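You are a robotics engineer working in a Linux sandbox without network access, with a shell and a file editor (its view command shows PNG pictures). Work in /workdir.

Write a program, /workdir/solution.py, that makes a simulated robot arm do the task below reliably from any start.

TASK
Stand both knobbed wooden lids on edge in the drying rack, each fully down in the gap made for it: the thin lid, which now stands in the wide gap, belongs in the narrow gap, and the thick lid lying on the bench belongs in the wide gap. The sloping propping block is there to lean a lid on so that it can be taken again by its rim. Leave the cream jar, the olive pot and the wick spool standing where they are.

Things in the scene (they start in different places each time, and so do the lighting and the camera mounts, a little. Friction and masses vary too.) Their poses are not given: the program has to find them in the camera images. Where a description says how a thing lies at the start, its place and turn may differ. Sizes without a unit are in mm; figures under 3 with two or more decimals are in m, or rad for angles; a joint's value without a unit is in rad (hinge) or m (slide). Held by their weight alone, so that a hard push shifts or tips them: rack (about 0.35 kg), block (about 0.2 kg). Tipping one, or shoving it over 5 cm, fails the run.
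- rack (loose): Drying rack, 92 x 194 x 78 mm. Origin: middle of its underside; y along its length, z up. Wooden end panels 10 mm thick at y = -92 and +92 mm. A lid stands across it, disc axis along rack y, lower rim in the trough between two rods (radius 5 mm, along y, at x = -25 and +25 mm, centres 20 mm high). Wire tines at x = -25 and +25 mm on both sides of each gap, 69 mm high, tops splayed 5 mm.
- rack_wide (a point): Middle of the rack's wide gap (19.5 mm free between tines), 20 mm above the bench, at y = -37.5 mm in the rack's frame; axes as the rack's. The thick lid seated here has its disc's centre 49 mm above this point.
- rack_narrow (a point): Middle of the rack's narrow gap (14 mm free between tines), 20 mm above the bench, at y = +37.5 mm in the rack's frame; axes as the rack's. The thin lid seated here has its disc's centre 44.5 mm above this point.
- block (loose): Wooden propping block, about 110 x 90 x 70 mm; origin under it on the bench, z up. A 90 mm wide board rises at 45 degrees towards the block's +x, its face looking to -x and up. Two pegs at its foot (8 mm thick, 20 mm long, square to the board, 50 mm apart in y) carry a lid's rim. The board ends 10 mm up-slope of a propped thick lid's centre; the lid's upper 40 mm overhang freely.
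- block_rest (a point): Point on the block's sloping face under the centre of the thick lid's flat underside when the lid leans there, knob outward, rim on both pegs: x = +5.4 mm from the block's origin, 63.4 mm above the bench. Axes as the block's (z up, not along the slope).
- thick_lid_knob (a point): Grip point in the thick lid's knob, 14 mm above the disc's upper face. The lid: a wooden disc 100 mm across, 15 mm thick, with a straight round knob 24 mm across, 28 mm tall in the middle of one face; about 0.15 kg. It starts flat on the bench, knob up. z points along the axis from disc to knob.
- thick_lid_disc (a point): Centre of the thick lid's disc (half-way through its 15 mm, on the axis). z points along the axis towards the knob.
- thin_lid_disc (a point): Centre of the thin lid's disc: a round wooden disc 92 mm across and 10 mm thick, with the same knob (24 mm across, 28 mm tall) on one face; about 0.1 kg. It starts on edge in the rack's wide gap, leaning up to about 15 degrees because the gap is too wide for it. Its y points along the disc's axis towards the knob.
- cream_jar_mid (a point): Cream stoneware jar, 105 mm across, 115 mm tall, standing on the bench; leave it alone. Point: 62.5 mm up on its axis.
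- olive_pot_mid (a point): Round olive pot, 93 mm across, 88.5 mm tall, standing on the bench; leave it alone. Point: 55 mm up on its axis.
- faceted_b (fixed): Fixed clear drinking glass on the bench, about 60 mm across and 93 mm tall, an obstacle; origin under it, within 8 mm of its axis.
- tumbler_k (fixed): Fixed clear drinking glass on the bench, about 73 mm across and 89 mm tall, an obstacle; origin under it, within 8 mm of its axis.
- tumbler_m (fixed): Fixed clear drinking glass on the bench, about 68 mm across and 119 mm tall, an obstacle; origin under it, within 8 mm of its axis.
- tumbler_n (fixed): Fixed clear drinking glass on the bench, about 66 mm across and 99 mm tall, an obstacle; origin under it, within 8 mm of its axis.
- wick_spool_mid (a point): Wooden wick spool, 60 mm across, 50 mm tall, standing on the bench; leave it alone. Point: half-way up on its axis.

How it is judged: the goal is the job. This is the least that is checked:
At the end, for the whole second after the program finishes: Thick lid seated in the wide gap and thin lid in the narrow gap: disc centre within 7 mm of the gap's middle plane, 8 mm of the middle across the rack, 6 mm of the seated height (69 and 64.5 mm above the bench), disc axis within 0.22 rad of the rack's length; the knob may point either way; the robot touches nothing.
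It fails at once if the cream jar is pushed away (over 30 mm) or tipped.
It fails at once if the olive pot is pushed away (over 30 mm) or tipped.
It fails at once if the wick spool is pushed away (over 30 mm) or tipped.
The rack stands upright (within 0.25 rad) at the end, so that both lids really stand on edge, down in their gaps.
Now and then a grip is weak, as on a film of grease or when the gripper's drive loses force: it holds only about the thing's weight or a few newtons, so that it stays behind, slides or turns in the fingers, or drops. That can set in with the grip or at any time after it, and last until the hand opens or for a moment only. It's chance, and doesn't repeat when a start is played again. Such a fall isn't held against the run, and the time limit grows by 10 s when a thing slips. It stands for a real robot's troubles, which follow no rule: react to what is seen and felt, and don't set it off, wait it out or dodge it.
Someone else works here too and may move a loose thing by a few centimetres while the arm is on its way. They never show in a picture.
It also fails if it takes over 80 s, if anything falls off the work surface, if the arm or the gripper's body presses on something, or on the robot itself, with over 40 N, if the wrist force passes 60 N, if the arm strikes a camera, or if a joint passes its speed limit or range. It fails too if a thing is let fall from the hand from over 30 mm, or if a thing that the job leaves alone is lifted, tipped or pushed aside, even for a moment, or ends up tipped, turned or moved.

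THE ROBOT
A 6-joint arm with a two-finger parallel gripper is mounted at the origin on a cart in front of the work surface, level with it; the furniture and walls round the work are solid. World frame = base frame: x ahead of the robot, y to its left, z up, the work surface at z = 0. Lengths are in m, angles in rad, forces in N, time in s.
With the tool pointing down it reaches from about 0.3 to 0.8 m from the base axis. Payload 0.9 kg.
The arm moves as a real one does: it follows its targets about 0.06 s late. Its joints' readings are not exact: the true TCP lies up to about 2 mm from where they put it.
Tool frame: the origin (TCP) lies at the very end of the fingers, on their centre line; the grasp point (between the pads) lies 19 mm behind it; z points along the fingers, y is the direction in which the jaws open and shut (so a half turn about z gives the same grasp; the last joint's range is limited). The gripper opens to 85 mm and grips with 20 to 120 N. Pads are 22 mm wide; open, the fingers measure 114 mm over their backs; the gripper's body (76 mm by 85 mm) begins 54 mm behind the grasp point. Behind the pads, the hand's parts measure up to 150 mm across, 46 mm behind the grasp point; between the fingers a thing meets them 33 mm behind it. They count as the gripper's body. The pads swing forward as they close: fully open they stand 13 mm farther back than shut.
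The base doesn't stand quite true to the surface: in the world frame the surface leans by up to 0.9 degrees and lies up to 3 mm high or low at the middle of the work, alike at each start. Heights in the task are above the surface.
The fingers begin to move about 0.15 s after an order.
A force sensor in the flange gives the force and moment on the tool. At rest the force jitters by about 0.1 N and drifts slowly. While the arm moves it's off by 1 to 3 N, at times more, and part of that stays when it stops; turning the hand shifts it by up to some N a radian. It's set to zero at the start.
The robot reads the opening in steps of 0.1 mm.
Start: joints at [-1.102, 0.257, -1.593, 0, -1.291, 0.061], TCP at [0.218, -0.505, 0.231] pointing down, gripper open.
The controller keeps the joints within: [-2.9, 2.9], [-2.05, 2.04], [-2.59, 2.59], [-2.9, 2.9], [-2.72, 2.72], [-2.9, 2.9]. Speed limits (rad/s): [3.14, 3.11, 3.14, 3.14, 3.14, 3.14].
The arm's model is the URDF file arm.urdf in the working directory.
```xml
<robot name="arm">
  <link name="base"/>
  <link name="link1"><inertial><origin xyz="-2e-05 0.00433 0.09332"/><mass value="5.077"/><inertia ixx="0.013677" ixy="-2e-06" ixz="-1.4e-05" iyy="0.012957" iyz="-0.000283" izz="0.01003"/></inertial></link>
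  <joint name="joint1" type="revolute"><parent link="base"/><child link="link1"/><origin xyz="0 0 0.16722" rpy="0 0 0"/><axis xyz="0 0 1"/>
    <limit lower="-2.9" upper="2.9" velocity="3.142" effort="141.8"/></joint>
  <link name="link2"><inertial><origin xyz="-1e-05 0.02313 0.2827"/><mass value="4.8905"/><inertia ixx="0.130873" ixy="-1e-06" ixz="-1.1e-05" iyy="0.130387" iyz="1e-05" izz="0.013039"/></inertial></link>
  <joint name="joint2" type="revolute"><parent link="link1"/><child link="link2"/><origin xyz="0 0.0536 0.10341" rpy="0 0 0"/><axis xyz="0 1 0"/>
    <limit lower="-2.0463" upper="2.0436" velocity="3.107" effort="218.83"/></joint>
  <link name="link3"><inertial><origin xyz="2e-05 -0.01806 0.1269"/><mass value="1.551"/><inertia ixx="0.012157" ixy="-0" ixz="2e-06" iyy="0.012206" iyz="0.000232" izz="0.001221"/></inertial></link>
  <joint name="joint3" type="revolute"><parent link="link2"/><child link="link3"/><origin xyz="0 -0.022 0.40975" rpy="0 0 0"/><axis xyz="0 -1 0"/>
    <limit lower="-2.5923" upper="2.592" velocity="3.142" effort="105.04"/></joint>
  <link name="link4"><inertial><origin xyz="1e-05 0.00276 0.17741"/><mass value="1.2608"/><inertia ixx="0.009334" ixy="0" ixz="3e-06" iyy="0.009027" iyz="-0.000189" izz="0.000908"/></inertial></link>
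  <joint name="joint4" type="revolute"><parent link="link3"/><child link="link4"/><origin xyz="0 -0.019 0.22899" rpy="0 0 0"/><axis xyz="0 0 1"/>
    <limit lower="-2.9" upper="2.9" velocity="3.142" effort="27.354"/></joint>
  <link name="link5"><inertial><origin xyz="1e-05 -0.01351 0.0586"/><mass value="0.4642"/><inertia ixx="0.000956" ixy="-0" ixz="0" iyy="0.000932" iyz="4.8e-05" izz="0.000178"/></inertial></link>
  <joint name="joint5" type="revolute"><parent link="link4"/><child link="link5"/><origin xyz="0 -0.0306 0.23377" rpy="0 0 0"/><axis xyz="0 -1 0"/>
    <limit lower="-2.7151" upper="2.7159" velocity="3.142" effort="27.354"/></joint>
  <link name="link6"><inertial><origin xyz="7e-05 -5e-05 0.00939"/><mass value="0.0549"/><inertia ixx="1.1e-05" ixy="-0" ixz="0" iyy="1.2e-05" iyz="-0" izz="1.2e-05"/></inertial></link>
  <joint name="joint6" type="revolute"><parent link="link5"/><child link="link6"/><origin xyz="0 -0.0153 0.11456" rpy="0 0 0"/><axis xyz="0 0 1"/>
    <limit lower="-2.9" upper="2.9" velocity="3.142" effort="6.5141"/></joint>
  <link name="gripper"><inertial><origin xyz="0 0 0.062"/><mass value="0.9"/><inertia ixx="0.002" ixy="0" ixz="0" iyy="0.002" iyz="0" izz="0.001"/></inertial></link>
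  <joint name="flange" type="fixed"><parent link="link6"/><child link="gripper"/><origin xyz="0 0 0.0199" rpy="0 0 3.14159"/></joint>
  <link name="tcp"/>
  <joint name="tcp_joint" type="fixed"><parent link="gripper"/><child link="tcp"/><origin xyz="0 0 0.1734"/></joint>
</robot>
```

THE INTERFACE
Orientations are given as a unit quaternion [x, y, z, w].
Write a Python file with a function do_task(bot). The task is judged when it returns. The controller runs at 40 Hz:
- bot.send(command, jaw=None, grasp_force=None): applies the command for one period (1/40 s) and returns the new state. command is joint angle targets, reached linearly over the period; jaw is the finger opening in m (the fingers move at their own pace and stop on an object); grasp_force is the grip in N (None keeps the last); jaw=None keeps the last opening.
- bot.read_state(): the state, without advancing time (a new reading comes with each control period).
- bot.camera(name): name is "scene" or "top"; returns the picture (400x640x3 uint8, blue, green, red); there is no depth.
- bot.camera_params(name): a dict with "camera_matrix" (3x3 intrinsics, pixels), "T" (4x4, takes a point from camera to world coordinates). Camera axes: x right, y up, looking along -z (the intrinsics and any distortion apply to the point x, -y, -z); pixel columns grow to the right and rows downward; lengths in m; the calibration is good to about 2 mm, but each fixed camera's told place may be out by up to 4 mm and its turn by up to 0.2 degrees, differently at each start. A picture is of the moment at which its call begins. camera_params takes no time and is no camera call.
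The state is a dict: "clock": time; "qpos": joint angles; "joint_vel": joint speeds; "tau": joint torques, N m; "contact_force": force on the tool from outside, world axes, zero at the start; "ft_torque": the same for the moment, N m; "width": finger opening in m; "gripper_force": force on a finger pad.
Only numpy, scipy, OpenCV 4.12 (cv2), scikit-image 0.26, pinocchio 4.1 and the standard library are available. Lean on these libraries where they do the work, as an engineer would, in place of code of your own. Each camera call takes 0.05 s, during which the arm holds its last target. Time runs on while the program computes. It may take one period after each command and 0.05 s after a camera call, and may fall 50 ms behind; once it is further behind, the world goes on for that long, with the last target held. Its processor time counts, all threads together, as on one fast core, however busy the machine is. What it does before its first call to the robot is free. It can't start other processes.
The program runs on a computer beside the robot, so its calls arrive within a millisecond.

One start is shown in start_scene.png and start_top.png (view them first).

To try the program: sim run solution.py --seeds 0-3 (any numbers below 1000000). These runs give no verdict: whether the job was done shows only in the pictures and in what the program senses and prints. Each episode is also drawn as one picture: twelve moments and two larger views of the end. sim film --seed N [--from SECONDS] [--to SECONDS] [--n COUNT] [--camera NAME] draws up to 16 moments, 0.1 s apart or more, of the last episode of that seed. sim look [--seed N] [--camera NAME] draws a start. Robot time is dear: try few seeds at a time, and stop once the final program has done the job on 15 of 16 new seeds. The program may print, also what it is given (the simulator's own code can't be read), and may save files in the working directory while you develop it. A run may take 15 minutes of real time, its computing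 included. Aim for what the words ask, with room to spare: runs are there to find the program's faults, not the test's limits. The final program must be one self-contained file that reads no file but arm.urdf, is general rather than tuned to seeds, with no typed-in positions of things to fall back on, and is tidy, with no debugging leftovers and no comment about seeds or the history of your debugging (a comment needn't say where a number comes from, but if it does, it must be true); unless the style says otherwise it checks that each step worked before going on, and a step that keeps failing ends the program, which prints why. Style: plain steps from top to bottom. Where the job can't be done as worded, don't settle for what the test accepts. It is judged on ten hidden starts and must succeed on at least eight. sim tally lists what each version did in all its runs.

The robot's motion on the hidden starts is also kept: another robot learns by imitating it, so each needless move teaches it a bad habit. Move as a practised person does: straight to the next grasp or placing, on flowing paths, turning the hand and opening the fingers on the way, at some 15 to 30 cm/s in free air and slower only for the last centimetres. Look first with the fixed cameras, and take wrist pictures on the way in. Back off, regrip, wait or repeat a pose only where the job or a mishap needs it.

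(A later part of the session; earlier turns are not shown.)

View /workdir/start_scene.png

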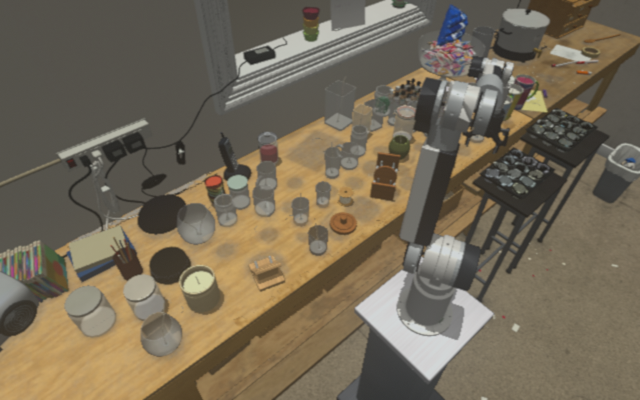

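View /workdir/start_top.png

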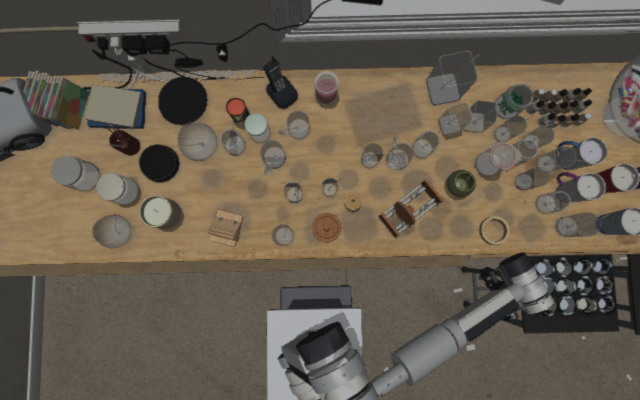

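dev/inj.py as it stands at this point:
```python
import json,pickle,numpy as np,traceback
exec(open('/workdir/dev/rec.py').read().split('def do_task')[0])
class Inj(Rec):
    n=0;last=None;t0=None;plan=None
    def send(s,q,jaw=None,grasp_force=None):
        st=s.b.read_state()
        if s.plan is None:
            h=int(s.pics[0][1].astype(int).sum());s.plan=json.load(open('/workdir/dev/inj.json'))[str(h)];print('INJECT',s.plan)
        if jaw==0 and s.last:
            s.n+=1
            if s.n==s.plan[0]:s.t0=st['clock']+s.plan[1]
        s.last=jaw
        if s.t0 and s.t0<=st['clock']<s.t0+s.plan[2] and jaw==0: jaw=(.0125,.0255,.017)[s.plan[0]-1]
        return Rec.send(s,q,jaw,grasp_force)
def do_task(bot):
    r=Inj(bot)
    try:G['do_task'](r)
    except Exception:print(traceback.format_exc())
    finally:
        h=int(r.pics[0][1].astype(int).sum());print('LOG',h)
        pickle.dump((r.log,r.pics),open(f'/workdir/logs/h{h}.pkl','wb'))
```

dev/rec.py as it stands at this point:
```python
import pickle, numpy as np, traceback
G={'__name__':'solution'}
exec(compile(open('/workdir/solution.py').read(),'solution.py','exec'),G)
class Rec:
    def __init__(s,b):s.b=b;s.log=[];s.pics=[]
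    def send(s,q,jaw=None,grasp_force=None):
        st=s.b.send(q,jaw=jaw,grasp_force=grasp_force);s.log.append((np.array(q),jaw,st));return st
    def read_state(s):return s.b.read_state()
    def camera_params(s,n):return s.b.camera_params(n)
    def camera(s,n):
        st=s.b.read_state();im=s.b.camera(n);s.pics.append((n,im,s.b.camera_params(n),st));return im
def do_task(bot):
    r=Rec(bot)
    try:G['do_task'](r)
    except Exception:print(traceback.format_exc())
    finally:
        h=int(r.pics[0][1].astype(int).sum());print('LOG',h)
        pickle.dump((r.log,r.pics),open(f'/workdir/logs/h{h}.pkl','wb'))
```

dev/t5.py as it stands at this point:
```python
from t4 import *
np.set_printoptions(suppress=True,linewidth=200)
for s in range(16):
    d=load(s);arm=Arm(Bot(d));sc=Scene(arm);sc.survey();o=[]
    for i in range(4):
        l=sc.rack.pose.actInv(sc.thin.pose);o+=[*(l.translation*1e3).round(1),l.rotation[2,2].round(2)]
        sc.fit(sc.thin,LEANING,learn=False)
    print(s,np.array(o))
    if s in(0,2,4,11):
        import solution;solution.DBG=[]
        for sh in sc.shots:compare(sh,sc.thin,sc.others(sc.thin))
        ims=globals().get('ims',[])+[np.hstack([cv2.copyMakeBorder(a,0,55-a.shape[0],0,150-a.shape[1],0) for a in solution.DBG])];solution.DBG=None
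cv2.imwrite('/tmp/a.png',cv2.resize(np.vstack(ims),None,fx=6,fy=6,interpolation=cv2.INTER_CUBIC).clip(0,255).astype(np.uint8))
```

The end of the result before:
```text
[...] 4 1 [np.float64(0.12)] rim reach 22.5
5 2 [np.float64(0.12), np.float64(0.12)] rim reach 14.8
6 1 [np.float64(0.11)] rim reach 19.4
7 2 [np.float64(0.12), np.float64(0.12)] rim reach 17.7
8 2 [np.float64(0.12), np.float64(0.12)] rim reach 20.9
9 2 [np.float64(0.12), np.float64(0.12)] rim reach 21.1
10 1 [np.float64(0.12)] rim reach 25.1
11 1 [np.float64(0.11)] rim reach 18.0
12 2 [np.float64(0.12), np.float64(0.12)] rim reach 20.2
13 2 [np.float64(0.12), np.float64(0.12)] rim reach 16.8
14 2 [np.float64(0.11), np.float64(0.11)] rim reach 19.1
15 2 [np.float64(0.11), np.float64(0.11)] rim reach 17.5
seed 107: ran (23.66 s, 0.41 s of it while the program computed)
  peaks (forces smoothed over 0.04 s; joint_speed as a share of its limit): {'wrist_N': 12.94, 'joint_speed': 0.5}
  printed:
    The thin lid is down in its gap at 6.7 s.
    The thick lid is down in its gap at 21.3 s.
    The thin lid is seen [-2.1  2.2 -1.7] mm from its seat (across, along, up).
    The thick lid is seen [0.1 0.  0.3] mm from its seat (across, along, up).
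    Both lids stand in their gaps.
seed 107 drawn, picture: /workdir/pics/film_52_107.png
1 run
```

```bash
cd /workdir && sim run solution.py --seeds 110-115 2>&1 | tee -a logs/final.log; sim tally | tail -1
```

```text
seed 110: ran (25.17 s, 0.49 s of it while the program computed)
  peaks (forces smoothed over 0.04 s; joint_speed as a share of its limit): {'wrist_N': 12.7, 'joint_speed': 0.49}
  printed:
    The thin lid is down in its gap at 6.2 s.
    The thick lid is down in its gap at 22.7 s.
    The thin lid is seen [ 0.2  1.7 -3.7] mm from its seat (across, along, up).
    The thick lid is seen [-0.1 -0.6  0.5] mm from its seat (across, along, up).
    Both lids stand in their gaps.
seed 111: ran (28.98 s, 0.86 s of it while the program computed)
  peaks (forces smoothed over 0.04 s; joint_speed as a share of its limit): {'wrist_N': 10.12, 'joint_speed': 0.49}
  printed:
    The thin lid is down in its gap at 6.8 s.
    Mishap at 9.9 s: the thick lid slipped out of the fingers.
    The thick lid is down in its gap at 26.7 s.
    The thin lid is seen [-0.   0.9 -1.7] mm from its seat (across, along, up).
    The thick lid is seen [0.5 0.5 1.2] mm from its seat (across, along, up).
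    Both lids stand in their gaps.
seed 112: ran (27.24 s, 0.27 s of it while the program computed)
  peaks (forces smoothed over 0.04 s; joint_speed as a share of its limit): {'wrist_N': 12.81, 'joint_speed': 0.51}
  printed:
    The thin lid is down in its gap at 8.4 s.
    The thick lid is down in its gap at 25.0 s.
    The thin lid is seen [-0.3  0.5 -0.5] mm from its seat (across, along, up).
    The thick lid is seen [ 0.1  0.2 -1.8] mm from its seat (across, along, up).
    Both lids stand in their gaps.
seed 113: ran (26.91 s, 0.33 s of it while the program computed)
  peaks (forces smoothed over 0.04 s; joint_speed as a share of its limit): {'wrist_N': 8.94, 'joint_speed': 0.5}
  printed:
    The thin lid is down in its gap at 8.1 s.
    The thick lid is down in its gap at 24.6 s.
    The thin lid is seen [-1.1  2.  -2. ] mm from its seat (across, along, up).
    The thick lid is seen [-0.5 -1.3  1.5] mm from its seat (across, along, up).
    Both lids stand in their gaps.
seed 114: ran (26.96 s, 0.41 s of it while the program computed)
  peaks (forces smoothed over 0.04 s; joint_speed as a share of its limit): {'wrist_N': 7.59, 'joint_speed': 0.5}
  printed:
    The thin lid is down in its gap at 8.6 s.
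    The thick lid is down in its gap at 24.7 s.
    The thin lid is seen [-0.5  1.3 -1.1] mm from its seat (across, along, up).
    The thick lid is seen [-0.8  0.4 -0.8] mm from its seat (across, along, up).
    Both lids stand in their gaps.
seed 115: ran (30.26 s, 0.98 s of it while the program computed)
  peaks (forces smoothed over 0.04 s; joint_speed as a share of its limit): {'wrist_N': 10.71, 'joint_speed': 0.49}
  printed:
    Mishap at 3.9 s: the thin lid slipped out of the fingers.
    The thin lid is down in its gap at 10.7 s.
    The thick lid is down in its gap at 27.5 s.
    The thin lid is seen [ 0.5  0.  -0.5] mm from its seat (across, along, up).
    The thick lid is seen [ 0.1  0.8 -1.5] mm from its seat (across, along, up).
    Both lids stand in their gaps.
seed 110 drawn, picture: /workdir/pics/film_58_110.png
seed 111 drawn, picture: /workdir/pics/film_58_111.png
seed 112 drawn, picture: /workdir/pics/film_58_112.png
seed 113 drawn, picture: /workdir/pics/film_58_113.png
seed 114 drawn, picture: /workdir/pics/film_58_114.png
seed 115 drawn, picture: /workdir/pics/film_58_115.png
6 run
version 8, solution.py as it stands: 7 runs, on seeds 107,110-115; peak wrist force 13 N, highest fall 0 mm, largest shift of a thing to be left alone 6 mm
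```

```bash
cd /workdir && sim run solution.py --seeds 116-120 2>&1 | tee -a logs/final.log; sim tally | tail -1
```

```text
seed 116: ran (27.22 s, 0.45 s of it while the program computed)
  peaks (forces smoothed over 0.04 s; joint_speed as a share of its limit): {'wrist_N': 14.02, 'joint_speed': 0.5}
  printed:
    The thin lid is down in its gap at 8.4 s.
    The thick lid is down in its gap at 25.0 s.
    The thin lid is seen [-0.5  0.7 -0.8] mm from its seat (across, along, up).
    The thick lid is seen [-0.3 -0.3 -0.1] mm from its seat (across, along, up).
    Both lids stand in their gaps.
seed 117: ran (26.97 s, 0.49 s of it while the program computed)
  peaks (forces smoothed over 0.04 s; joint_speed as a share of its limit): {'wrist_N': 9.56, 'joint_speed': 0.49}; upsets: ['thick_lid was moved 29 mm at 7.6 s']
  printed:
    The thin lid is down in its gap at 6.6 s.
    The thick lid has been moved by 29 mm.
    The thick lid is down in its gap at 24.5 s.
    The thin lid is seen [0.5 1.  1.4] mm from its seat (across, along, up).
    The thick lid is seen [ 0.4 -0.9  5.6] mm from its seat (across, along, up).
    Both lids stand in their gaps.
seed 118: ran (31.27 s, 0.88 s of it while the program computed)
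  peaks (forces smoothed over 0.04 s; joint_speed as a share of its limit): {'wrist_N': 8.74, 'joint_speed': 0.52}; upsets: ['thick_lid was moved 15 mm at 2.2 s']
  printed:
    The thick lid has been moved by 15 mm.
    The thin lid is down in its gap at 8.9 s.
    Mishap at 13.1 s: the thick lid slipped out of the fingers.
    The thick lid is down in its gap at 29.0 s.
    The thin lid is seen [ 0.3  1.4 -1.5] mm from its seat (across, along, up).
    The thick lid is seen [ 0.1 -0.4 -2.8] mm from its seat (across, along, up).
    Both lids stand in their gaps.
seed 119: ran (28.74 s, 0.82 s of it while the program computed)
  peaks (forces smoothed over 0.04 s; joint_speed as a share of its limit): {'wrist_N': 10.23, 'joint_speed': 0.51}; upsets: ['thick_lid was moved 27 mm at 7.6 s']
  printed:
    The thin lid is down in its gap at 6.5 s.
    The thick lid has been moved by 27 mm.
    Mishap at 11.0 s: the thick lid slipped out of the fingers.
    The thick lid is down in its gap at 26.2 s.
    The thin lid is seen [-0.8  1.   3.6] mm from its seat (across, along, up).
    The thick lid is seen [ 1.2 -0.9 -1.1] mm from its seat (across, along, up).
    Both lids stand in their gaps.
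seed 120: ran (24.43 s, 0.38 s of it while the program computed)
  peaks (forces smoothed over 0.04 s; joint_speed as a share of its limit): {'wrist_N': 12.06, 'joint_speed': 0.49}
  printed:
    The thin lid is down in its gap at 6.5 s.
    The thick lid is down in its gap at 21.9 s.
    The thin lid is seen [1.  0.8 1.7] mm from its seat (across, along, up).
    The thick lid is seen [ 1.6 -3.1 -0.6] mm from its seat (across, along, up).
    Both lids stand in their gaps.
seed 116 drawn, picture: /workdir/pics/film_63_116.png
seed 117 drawn, picture: /workdir/pics/film_63_117.png
seed 118 drawn, picture: /workdir/pics/film_63_118.png
seed 119 drawn, picture: /workdir/pics/film_63_119.png
seed 120 drawn, picture: /workdir/pics/film_63_120.png
5 run
version 8, solution.py as it stands: 12 runs, on seeds 107,110-120; peak wrist force 14 N, highest fall 25 mm, largest shift of a thing to be left alone 6 mm
```

```bash
cd /workdir && sim run solution.py --seeds 121-125 2>&1 | tee -a logs/final.log; sim tally | tail -1
```

View /workdir/pics/film_63_117.png

```text
seed 121: ran (25.57 s, 0.45 s of it while the program computed)
  peaks (forces smoothed over 0.04 s; joint_speed as a share of its limit): {'wrist_N': 12.03, 'joint_speed': 0.49}; upsets: ['thick_lid was moved 15 mm at 4.9 s']
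  printed:
    The thick lid has been moved by 15 mm.
    The thin lid is down in its gap at 6.5 s.
    The thick lid is down in its gap at 23.1 s.
    The thin lid is seen [-0.1  1.1 -1. ] mm from its seat (across, along, up).
    The thick lid is seen [ 0.5  0.2 -0.1] mm from its seat (across, along, up).
    Both lids stand in their gaps.
seed 122: ran (26.45 s, 0.38 s of it while the program computed)
  peaks (forces smoothed over 0.04 s; joint_speed as a share of its limit): {'wrist_N': 9.9, 'joint_speed': 0.51}; upsets: ['thick_lid was moved 25 mm at 9.9 s']
  printed:
    The thin lid is down in its gap at 8.1 s.
    The thick lid has been moved by 25 mm.
    The thick lid is down in its gap at 24.2 s.
    The thin lid is seen [ 0.5 -0.6 -0.4] mm from its seat (across, along, up).
    The thick lid is seen [ 0.5 -0.7  1.5] mm from its seat (across, along, up).
    Both lids stand in their gaps.
seed 123: ran (24.63 s, 0.41 s of it while the program computed)
  peaks (forces smoothed over 0.04 s; joint_speed as a share of its limit): {'wrist_N': 8.88, 'joint_speed': 0.51}; upsets: ['thick_lid was moved 18 mm at 1.7 s']
  printed:
    The thick lid has been moved by 18 mm.
    The thin lid is down in its gap at 8.1 s.
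    The thick lid is down in its gap at 22.4 s.
    The thin lid is seen [0.2 0.5 0.1] mm from its seat (across, along, up).
    The thick lid is seen [ 0.1 -1.1 -0.2] mm from its seat (across, along, up).
    Both lids stand in their gaps.
seed 124: ran (31.07 s, 0.82 s of it while the program computed)
  peaks (forces smoothed over 0.04 s; joint_speed as a share of its limit): {'wrist_N': 8.17, 'joint_speed': 0.49}
  printed:
    The thin lid is down in its gap at 8.7 s.
    Mishap at 13.1 s: the thick lid slipped out of the fingers.
    The thick lid is down in its gap at 28.8 s.
    The thin lid is seen [ 0.1  1.3 -1.4] mm from its seat (across, along, up).
    The thick lid is seen [ 0.1 -0.5 -1.6] mm from its seat (across, along, up).
    Both lids stand in their gaps.
seed 125: ran (23.67 s, 0.47 s of it while the program computed)
  peaks (forces smoothed over 0.04 s; joint_speed as a share of its limit): {'wrist_N': 9.32, 'joint_speed': 0.5}; upsets: ['thick_lid was moved 32 mm at 2.9 s']
  printed:
    The thick lid has been moved by 32 mm.
    The thin lid is down in its gap at 6.7 s.
    The thick lid is down in its gap at 21.4 s.
    The thin lid is seen [-1.5  0.8 -0.2] mm from its seat (across, along, up).
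    The thick lid is seen [-1.1 -1.2 -0.2] mm from its seat (across, along, up).
    Both lids stand in their gaps.
seed 121 drawn, picture: /workdir/pics/film_68_121.png
seed 122 drawn, picture: /workdir/pics/film_68_122.png
seed 123 drawn, picture: /workdir/pics/film_68_123.png
seed 124 drawn, picture: /workdir/pics/film_68_124.png
seed 125 drawn, picture: /workdir/pics/film_68_125.png
5 run
version 8, solution.py as it stands: 17 runs, on seeds 107,110-125; peak wrist force 14 N, highest fall 25 mm, largest shift of a thing to be left alone 6 mm
```

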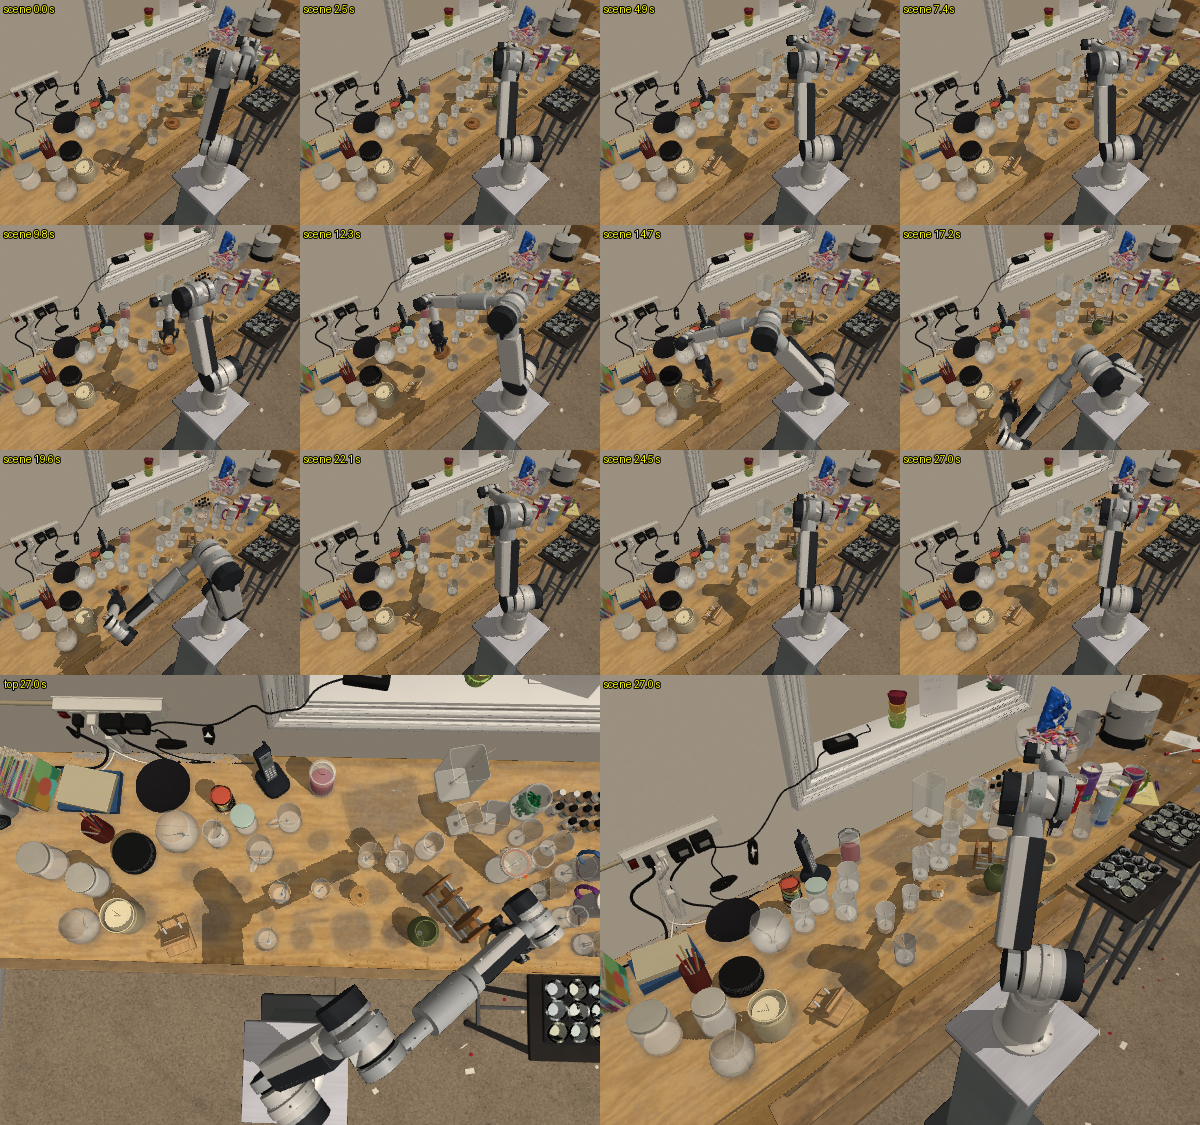

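```bash
cd /workdir && cat > dev/after.py <<'E'
exec(open('/workdir/dev/rec.py').read().split('def do_task')[0])
def do_task(bot):
    kept=[];S=G['Scene']
    class K(S):
        def __init__(s,a):super().__init__(a);kept.append(s)
    G['Scene']=K;G['do_task'](bot);sc=kept[0];arm=sc.arm
    q=arm.end().copy();q[0]=0.35 if q[0]<0 else -0.6
    arm.swing(q,sc.obstacles());arm.run();sc.take_pictures()
    sc.refine(sc.rack)
    for lid in sc.lids:
        for _ in range(3):sc.fit(lid,G['LEANING'],learn=False)
        L=sc.rack.pose.actInv(lid.pose)
        print('CLEAR VIEW',lid.name,(L.translation*1e3-(0,lid.gap,lid.seat_height)).round(1),L.rotation[:,2].round(2),sc.visibility(lid.points()).round(2))
E
sim run dev/after.py --seeds 117; for s in 110 111 112 113 114 115; do sim film --seed $s --from 0 --to 40 --n 2 --camera top; done
```

```bash
cd /workdir && python3 - <<'E'
import cv2,numpy as np,glob
T=[]
for s in range(110,126):
    f=sorted(glob.glob(f'pics/film_*_{s}.png'),key=lambda f:int(f.split('_')[1]))[0]
    im=cv2.imread(f)[675:]
    a=im[150:310,60:540];b=im[130:290,760:1060]
    t=np.hstack([a,b]);cv2.putText(t,str(s),(3,15),0,.55,(0,255,255),2);T.append(t)
cv2.imwrite('/tmp/a.png',cv2.resize(np.vstack([np.hstack(T[i:i+2]) for i in range(0,16,2)]),None,fx=1.25,fy=1.25,interpolation=cv2.INTER_CUBIC))
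E
```

View /tmp/a.png

```text
seed 117: ran (30.44 s, 0.59 s of it while the program computed)
  peaks (forces smoothed over 0.04 s; joint_speed as a share of its limit): {'wrist_N': 8.43, 'joint_speed': 0.49}; upsets: ['thick_lid was moved 29 mm at 7.4 s']
  printed:
    The thin lid is down in its gap at 6.4 s.
    The thick lid has been moved by 29 mm.
    The thick lid is down in its gap at 24.3 s.
    The thin lid is seen [0.6 0.8 1.4] mm from its seat (across, along, up).
    The thick lid is seen [ 0.4 -0.3  5.5] mm from its seat (across, along, up).
    Both lids stand in their gaps.
    CLEAR VIEW thin lid [-0.4  3.3 -0.9] [-0.03  1.   -0.07] [1.  0.5]
    CLEAR VIEW thick lid [ 0.1  0.4 -0.4] [ 0.02 -1.   -0.  ] [1. 1.]
seed 117 drawn, picture: /workdir/pics/film_69_117.png
1 run
picture: /workdir/pics/part_6_110.png
picture: /workdir/pics/part_7_111.png
picture: /workdir/pics/part_8_112.png
picture: /workdir/pics/part_9_113.png
picture: /workdir/pics/part_10_114.png
picture: /workdir/pics/part_11_115.png
```

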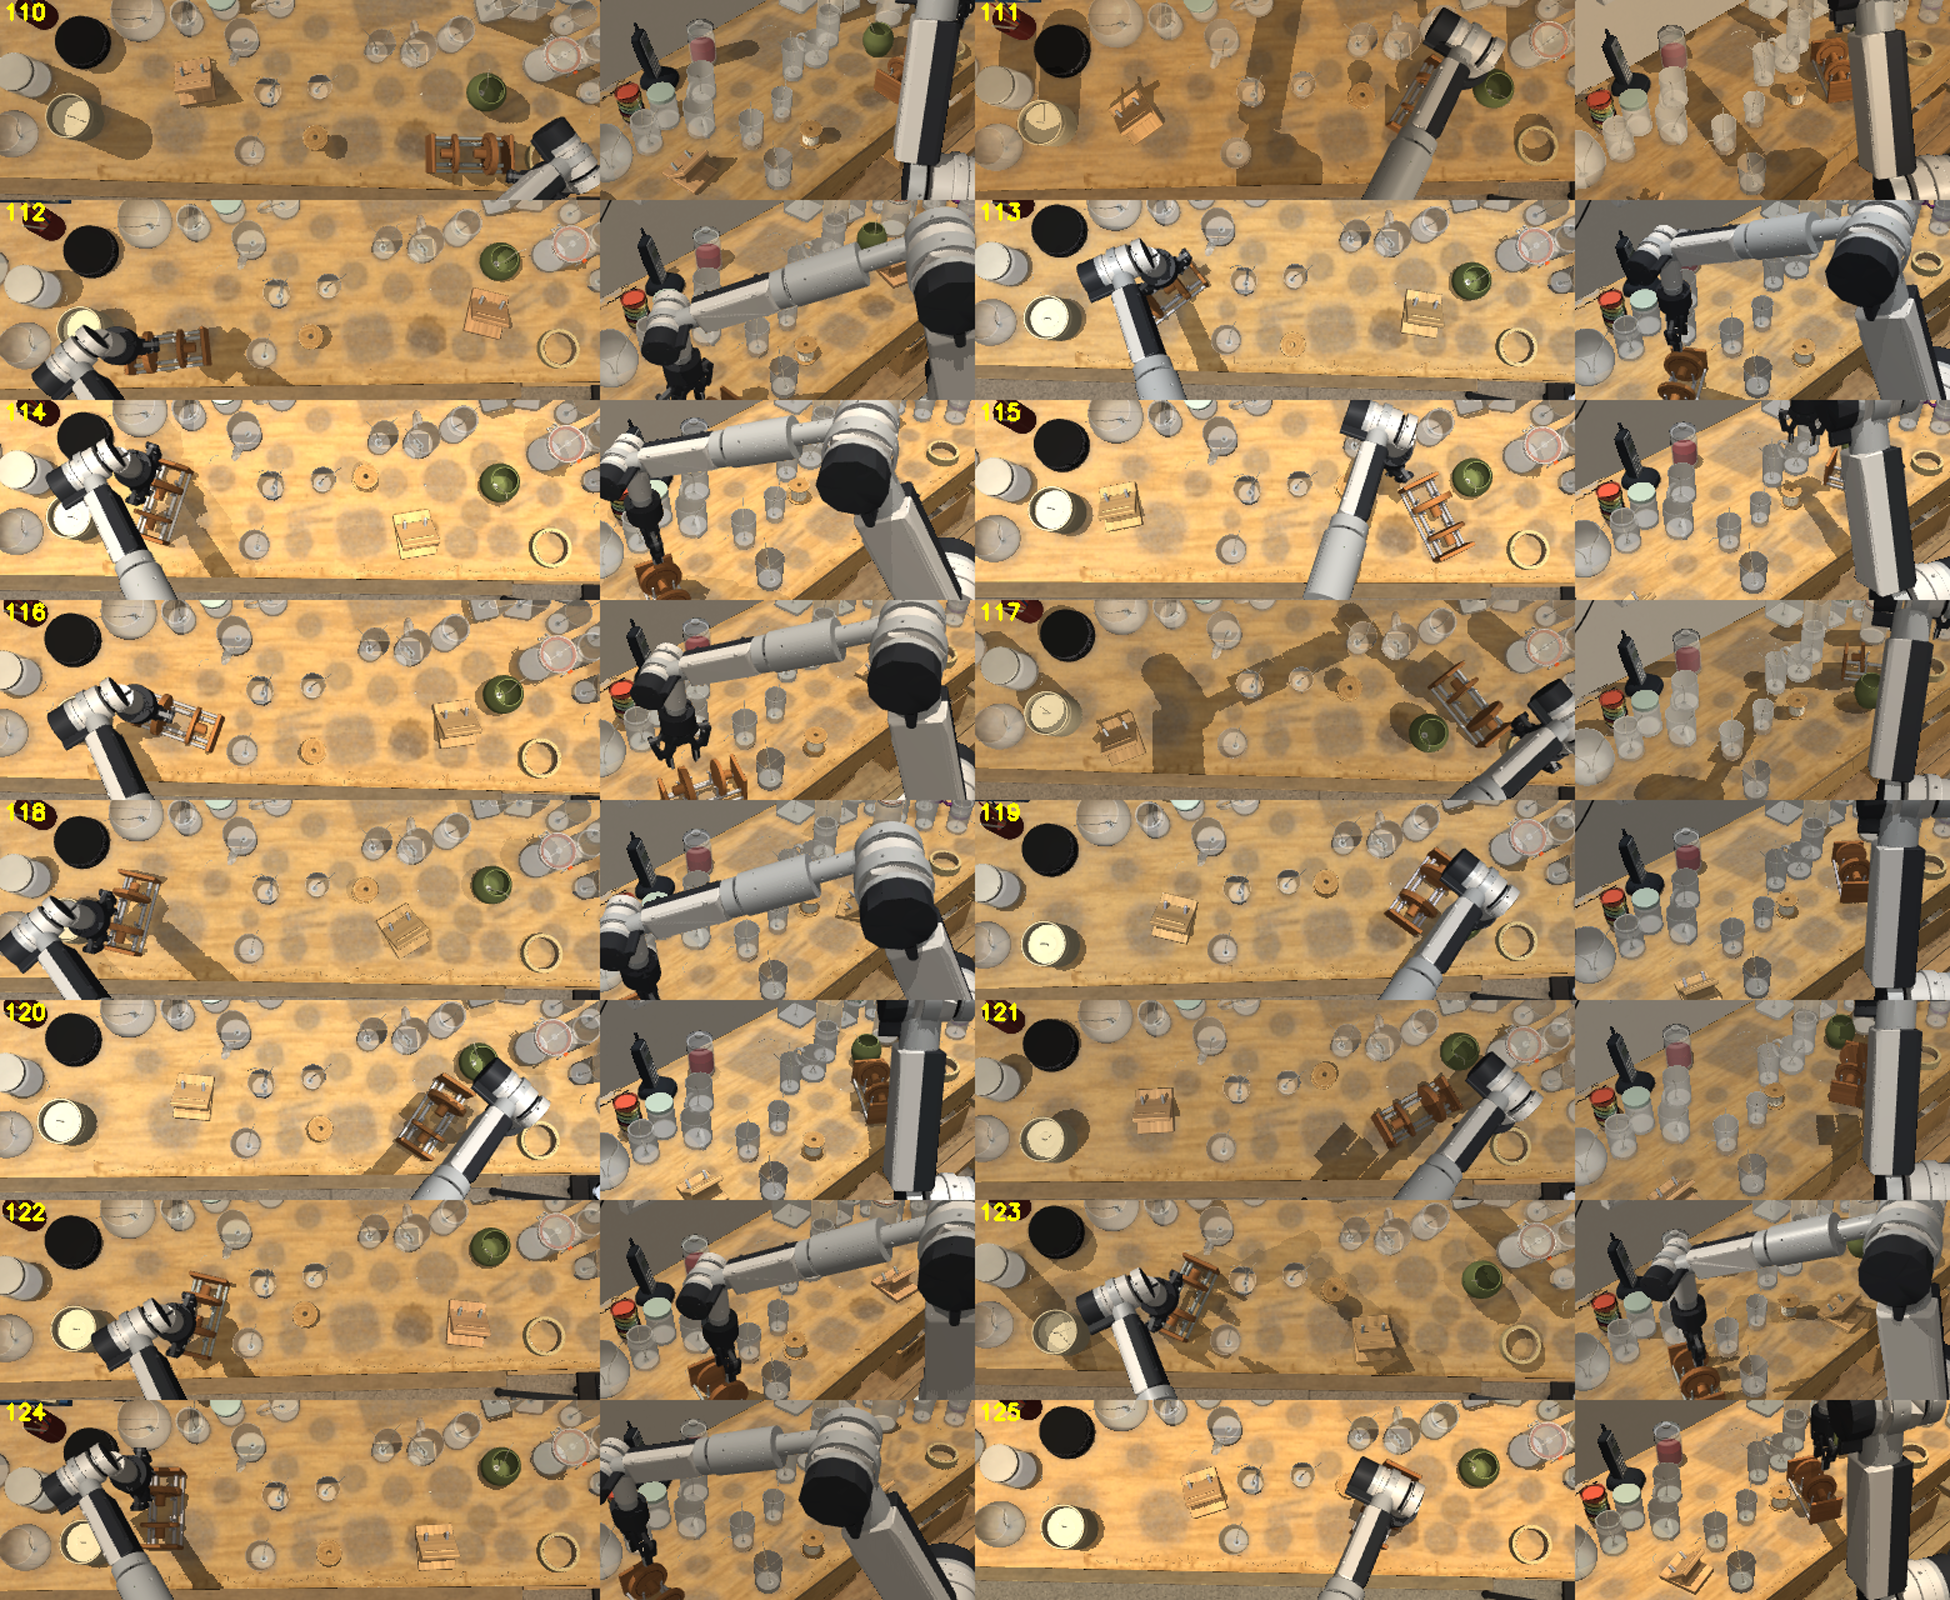

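```bash
cd /workdir && python3 - <<'E'
import cv2,numpy as np,glob
T=[]
for s in range(110,116):
    im=cv2.imread(glob.glob(f'pics/part_*_{s}.png')[0]);print(im.shape)
    h,w=im.shape[:2]
    fw=h*4//3
    a,b=im[:,:fw],im[:,fw:2*fw]
    d=np.clip(cv2.absdiff(a,b).astype(int)*4,0,255).astype(np.uint8)
    k=fw/600;sl=np.s_[int(150*k):int(310*k),int(60*k):int(540*k)]
    T.append(cv2.resize(np.hstack([a[sl],d[sl]]),(1800,300),interpolation=cv2.INTER_CUBIC))
cv2.imwrite('/tmp/a.png',np.vstack(T))
E
```

View /tmp/a.png

```text
(450, 1200, 3)
(450, 1200, 3)
(450, 1200, 3)
(450, 1200, 3)
(450, 1200, 3)
(450, 1200, 3)
```

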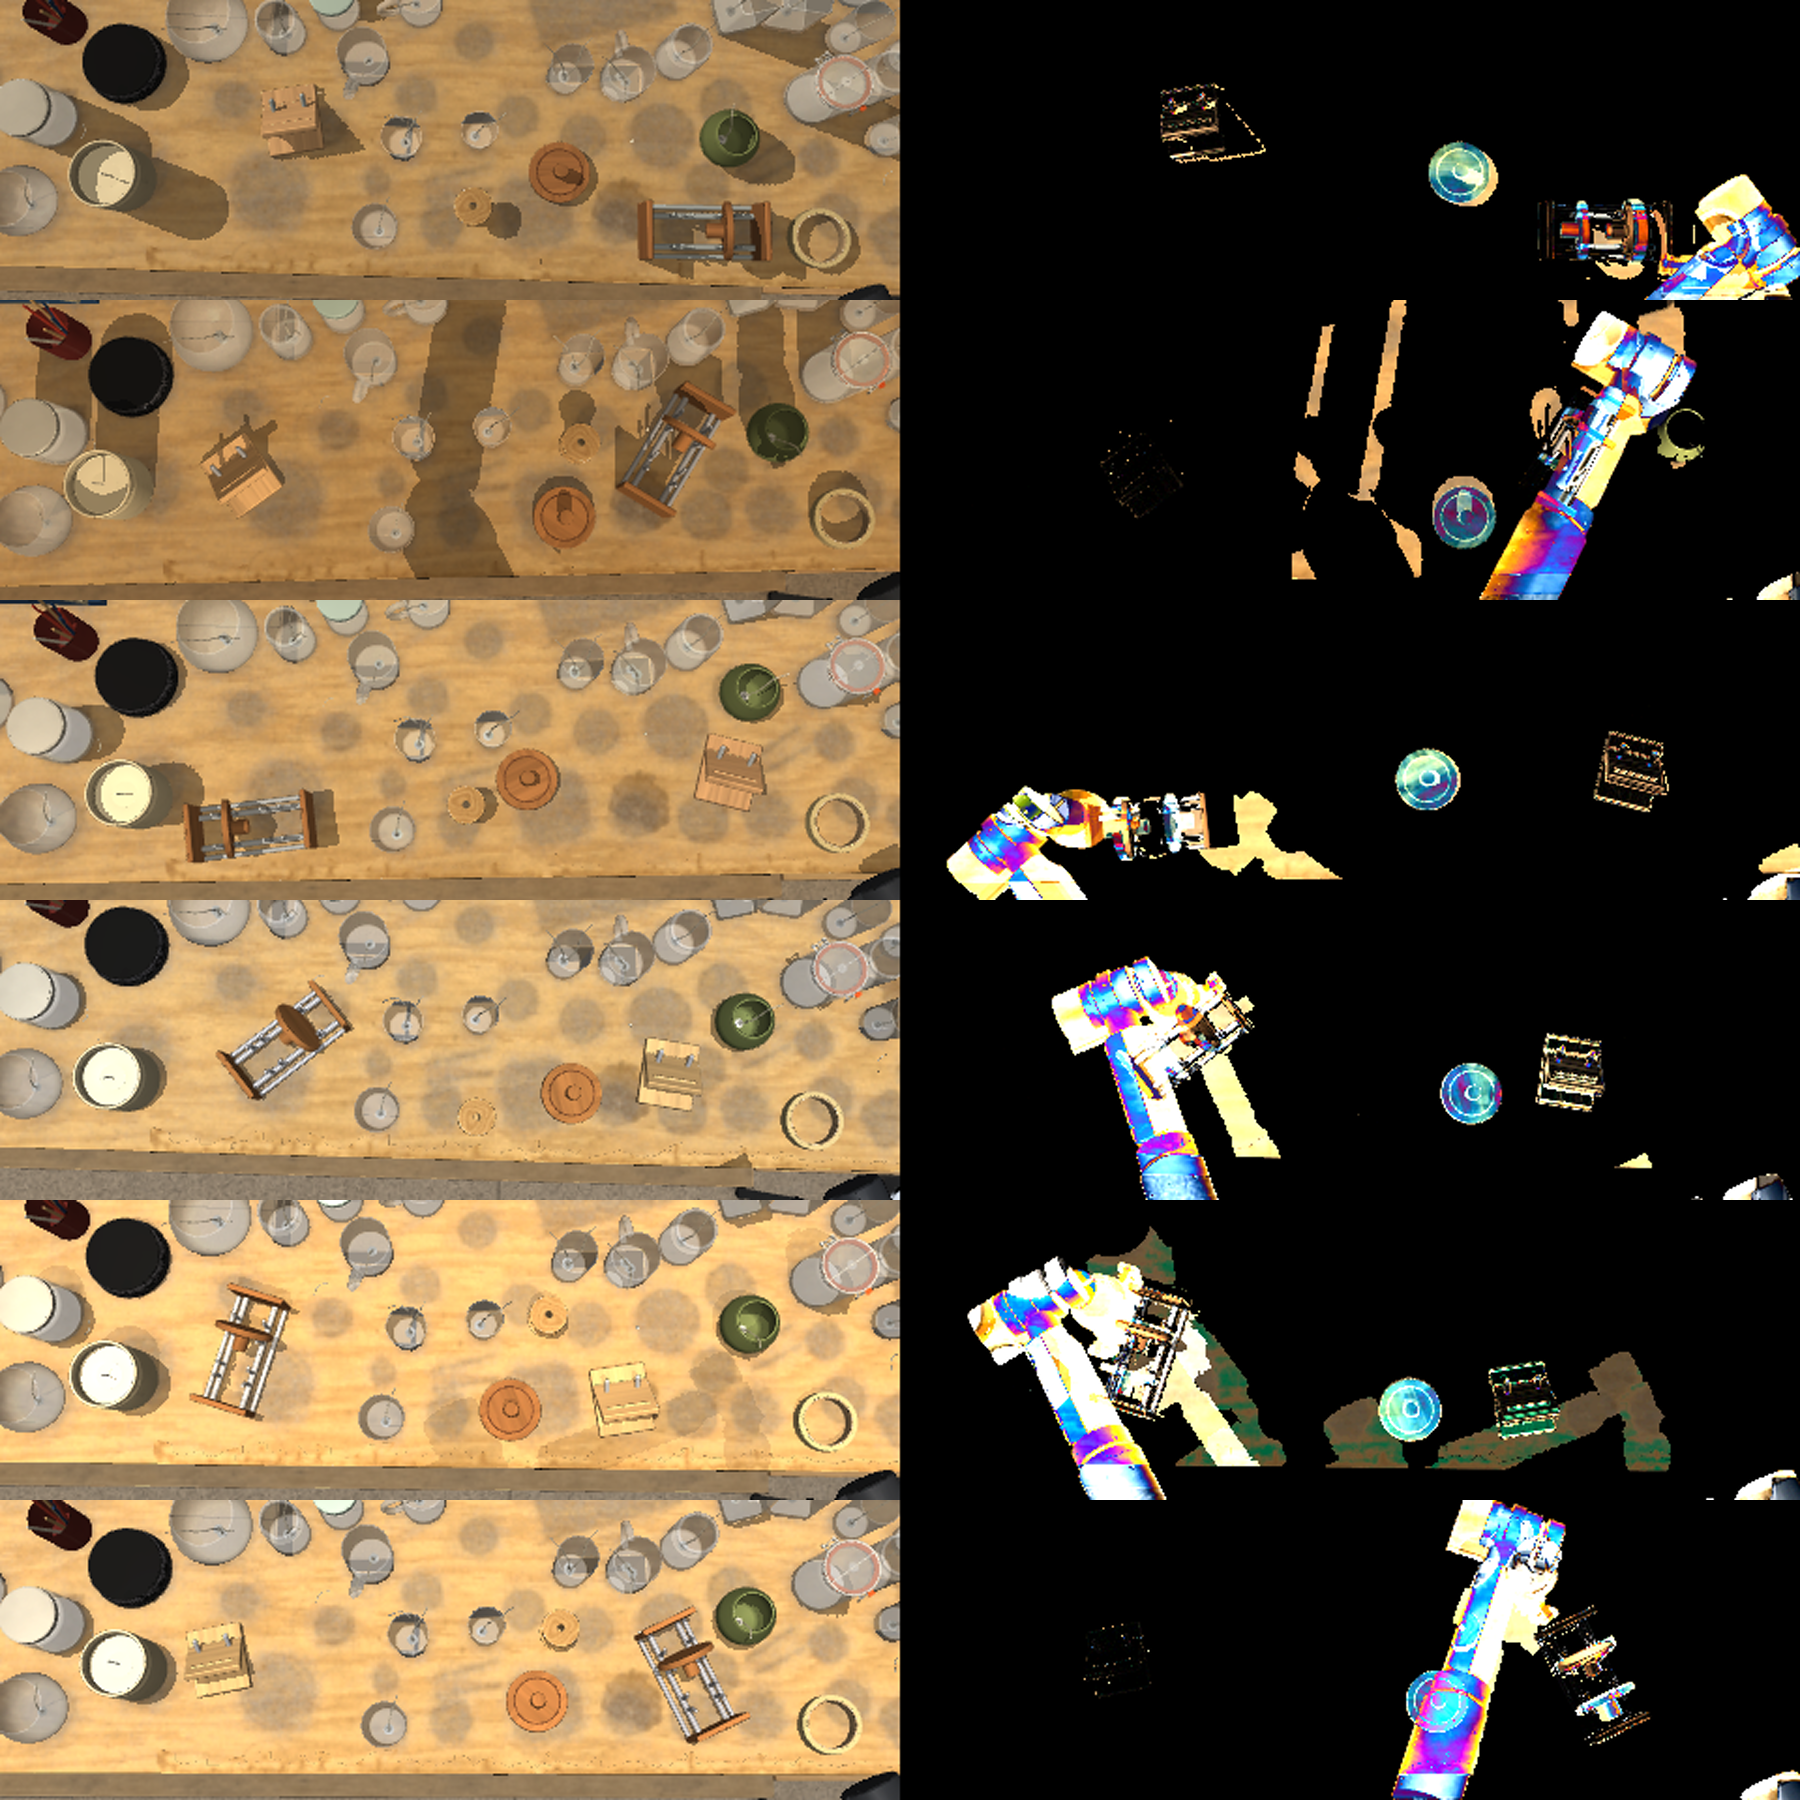

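```bash
cd /workdir && python3 - <<'E'
import ast,re
src=open('solution.py').read();t=ast.parse(src)
names={n.name for n in ast.walk(t) if isinstance(n,(ast.FunctionDef,ast.ClassDef))}
names|={x.id for n in t.body if isinstance(n,ast.Assign) for g in n.targets for x in ast.walk(g) if isinstance(x,ast.Name)}
names|={(a.asname or a.name) for n in t.body if isinstance(n,(ast.Import,ast.ImportFrom)) for a in n.names}
print('unused:',[n for n in names if len(re.findall(r'\b'+n+r'\b',src))<2])
E
grep -n -i -E "dev|dbg|seed|debug|open\(|pickle" solution.py; sim tally | tail -4
```

```text
unused: ['do_task']
version 6, solution.py: 10 runs, on seeds 100-109; peak wrist force 23 N, highest fall 0 mm, largest shift of a thing to be left alone 4 mm
version 7, dev/rec2.py: 1 runs, on seeds 107; peak wrist force 23 N, highest fall 0 mm, largest shift of a thing to be left alone 1 mm
version 8, solution.py as it stands: 17 runs, on seeds 107,110-125; peak wrist force 14 N, highest fall 25 mm, largest shift of a thing to be left alone 6 mm
version 9, dev/after.py: 1 runs, on seeds 117; peak wrist force 8 N, highest fall 0 mm, largest shift of a thing to be left alone 2 mm
```

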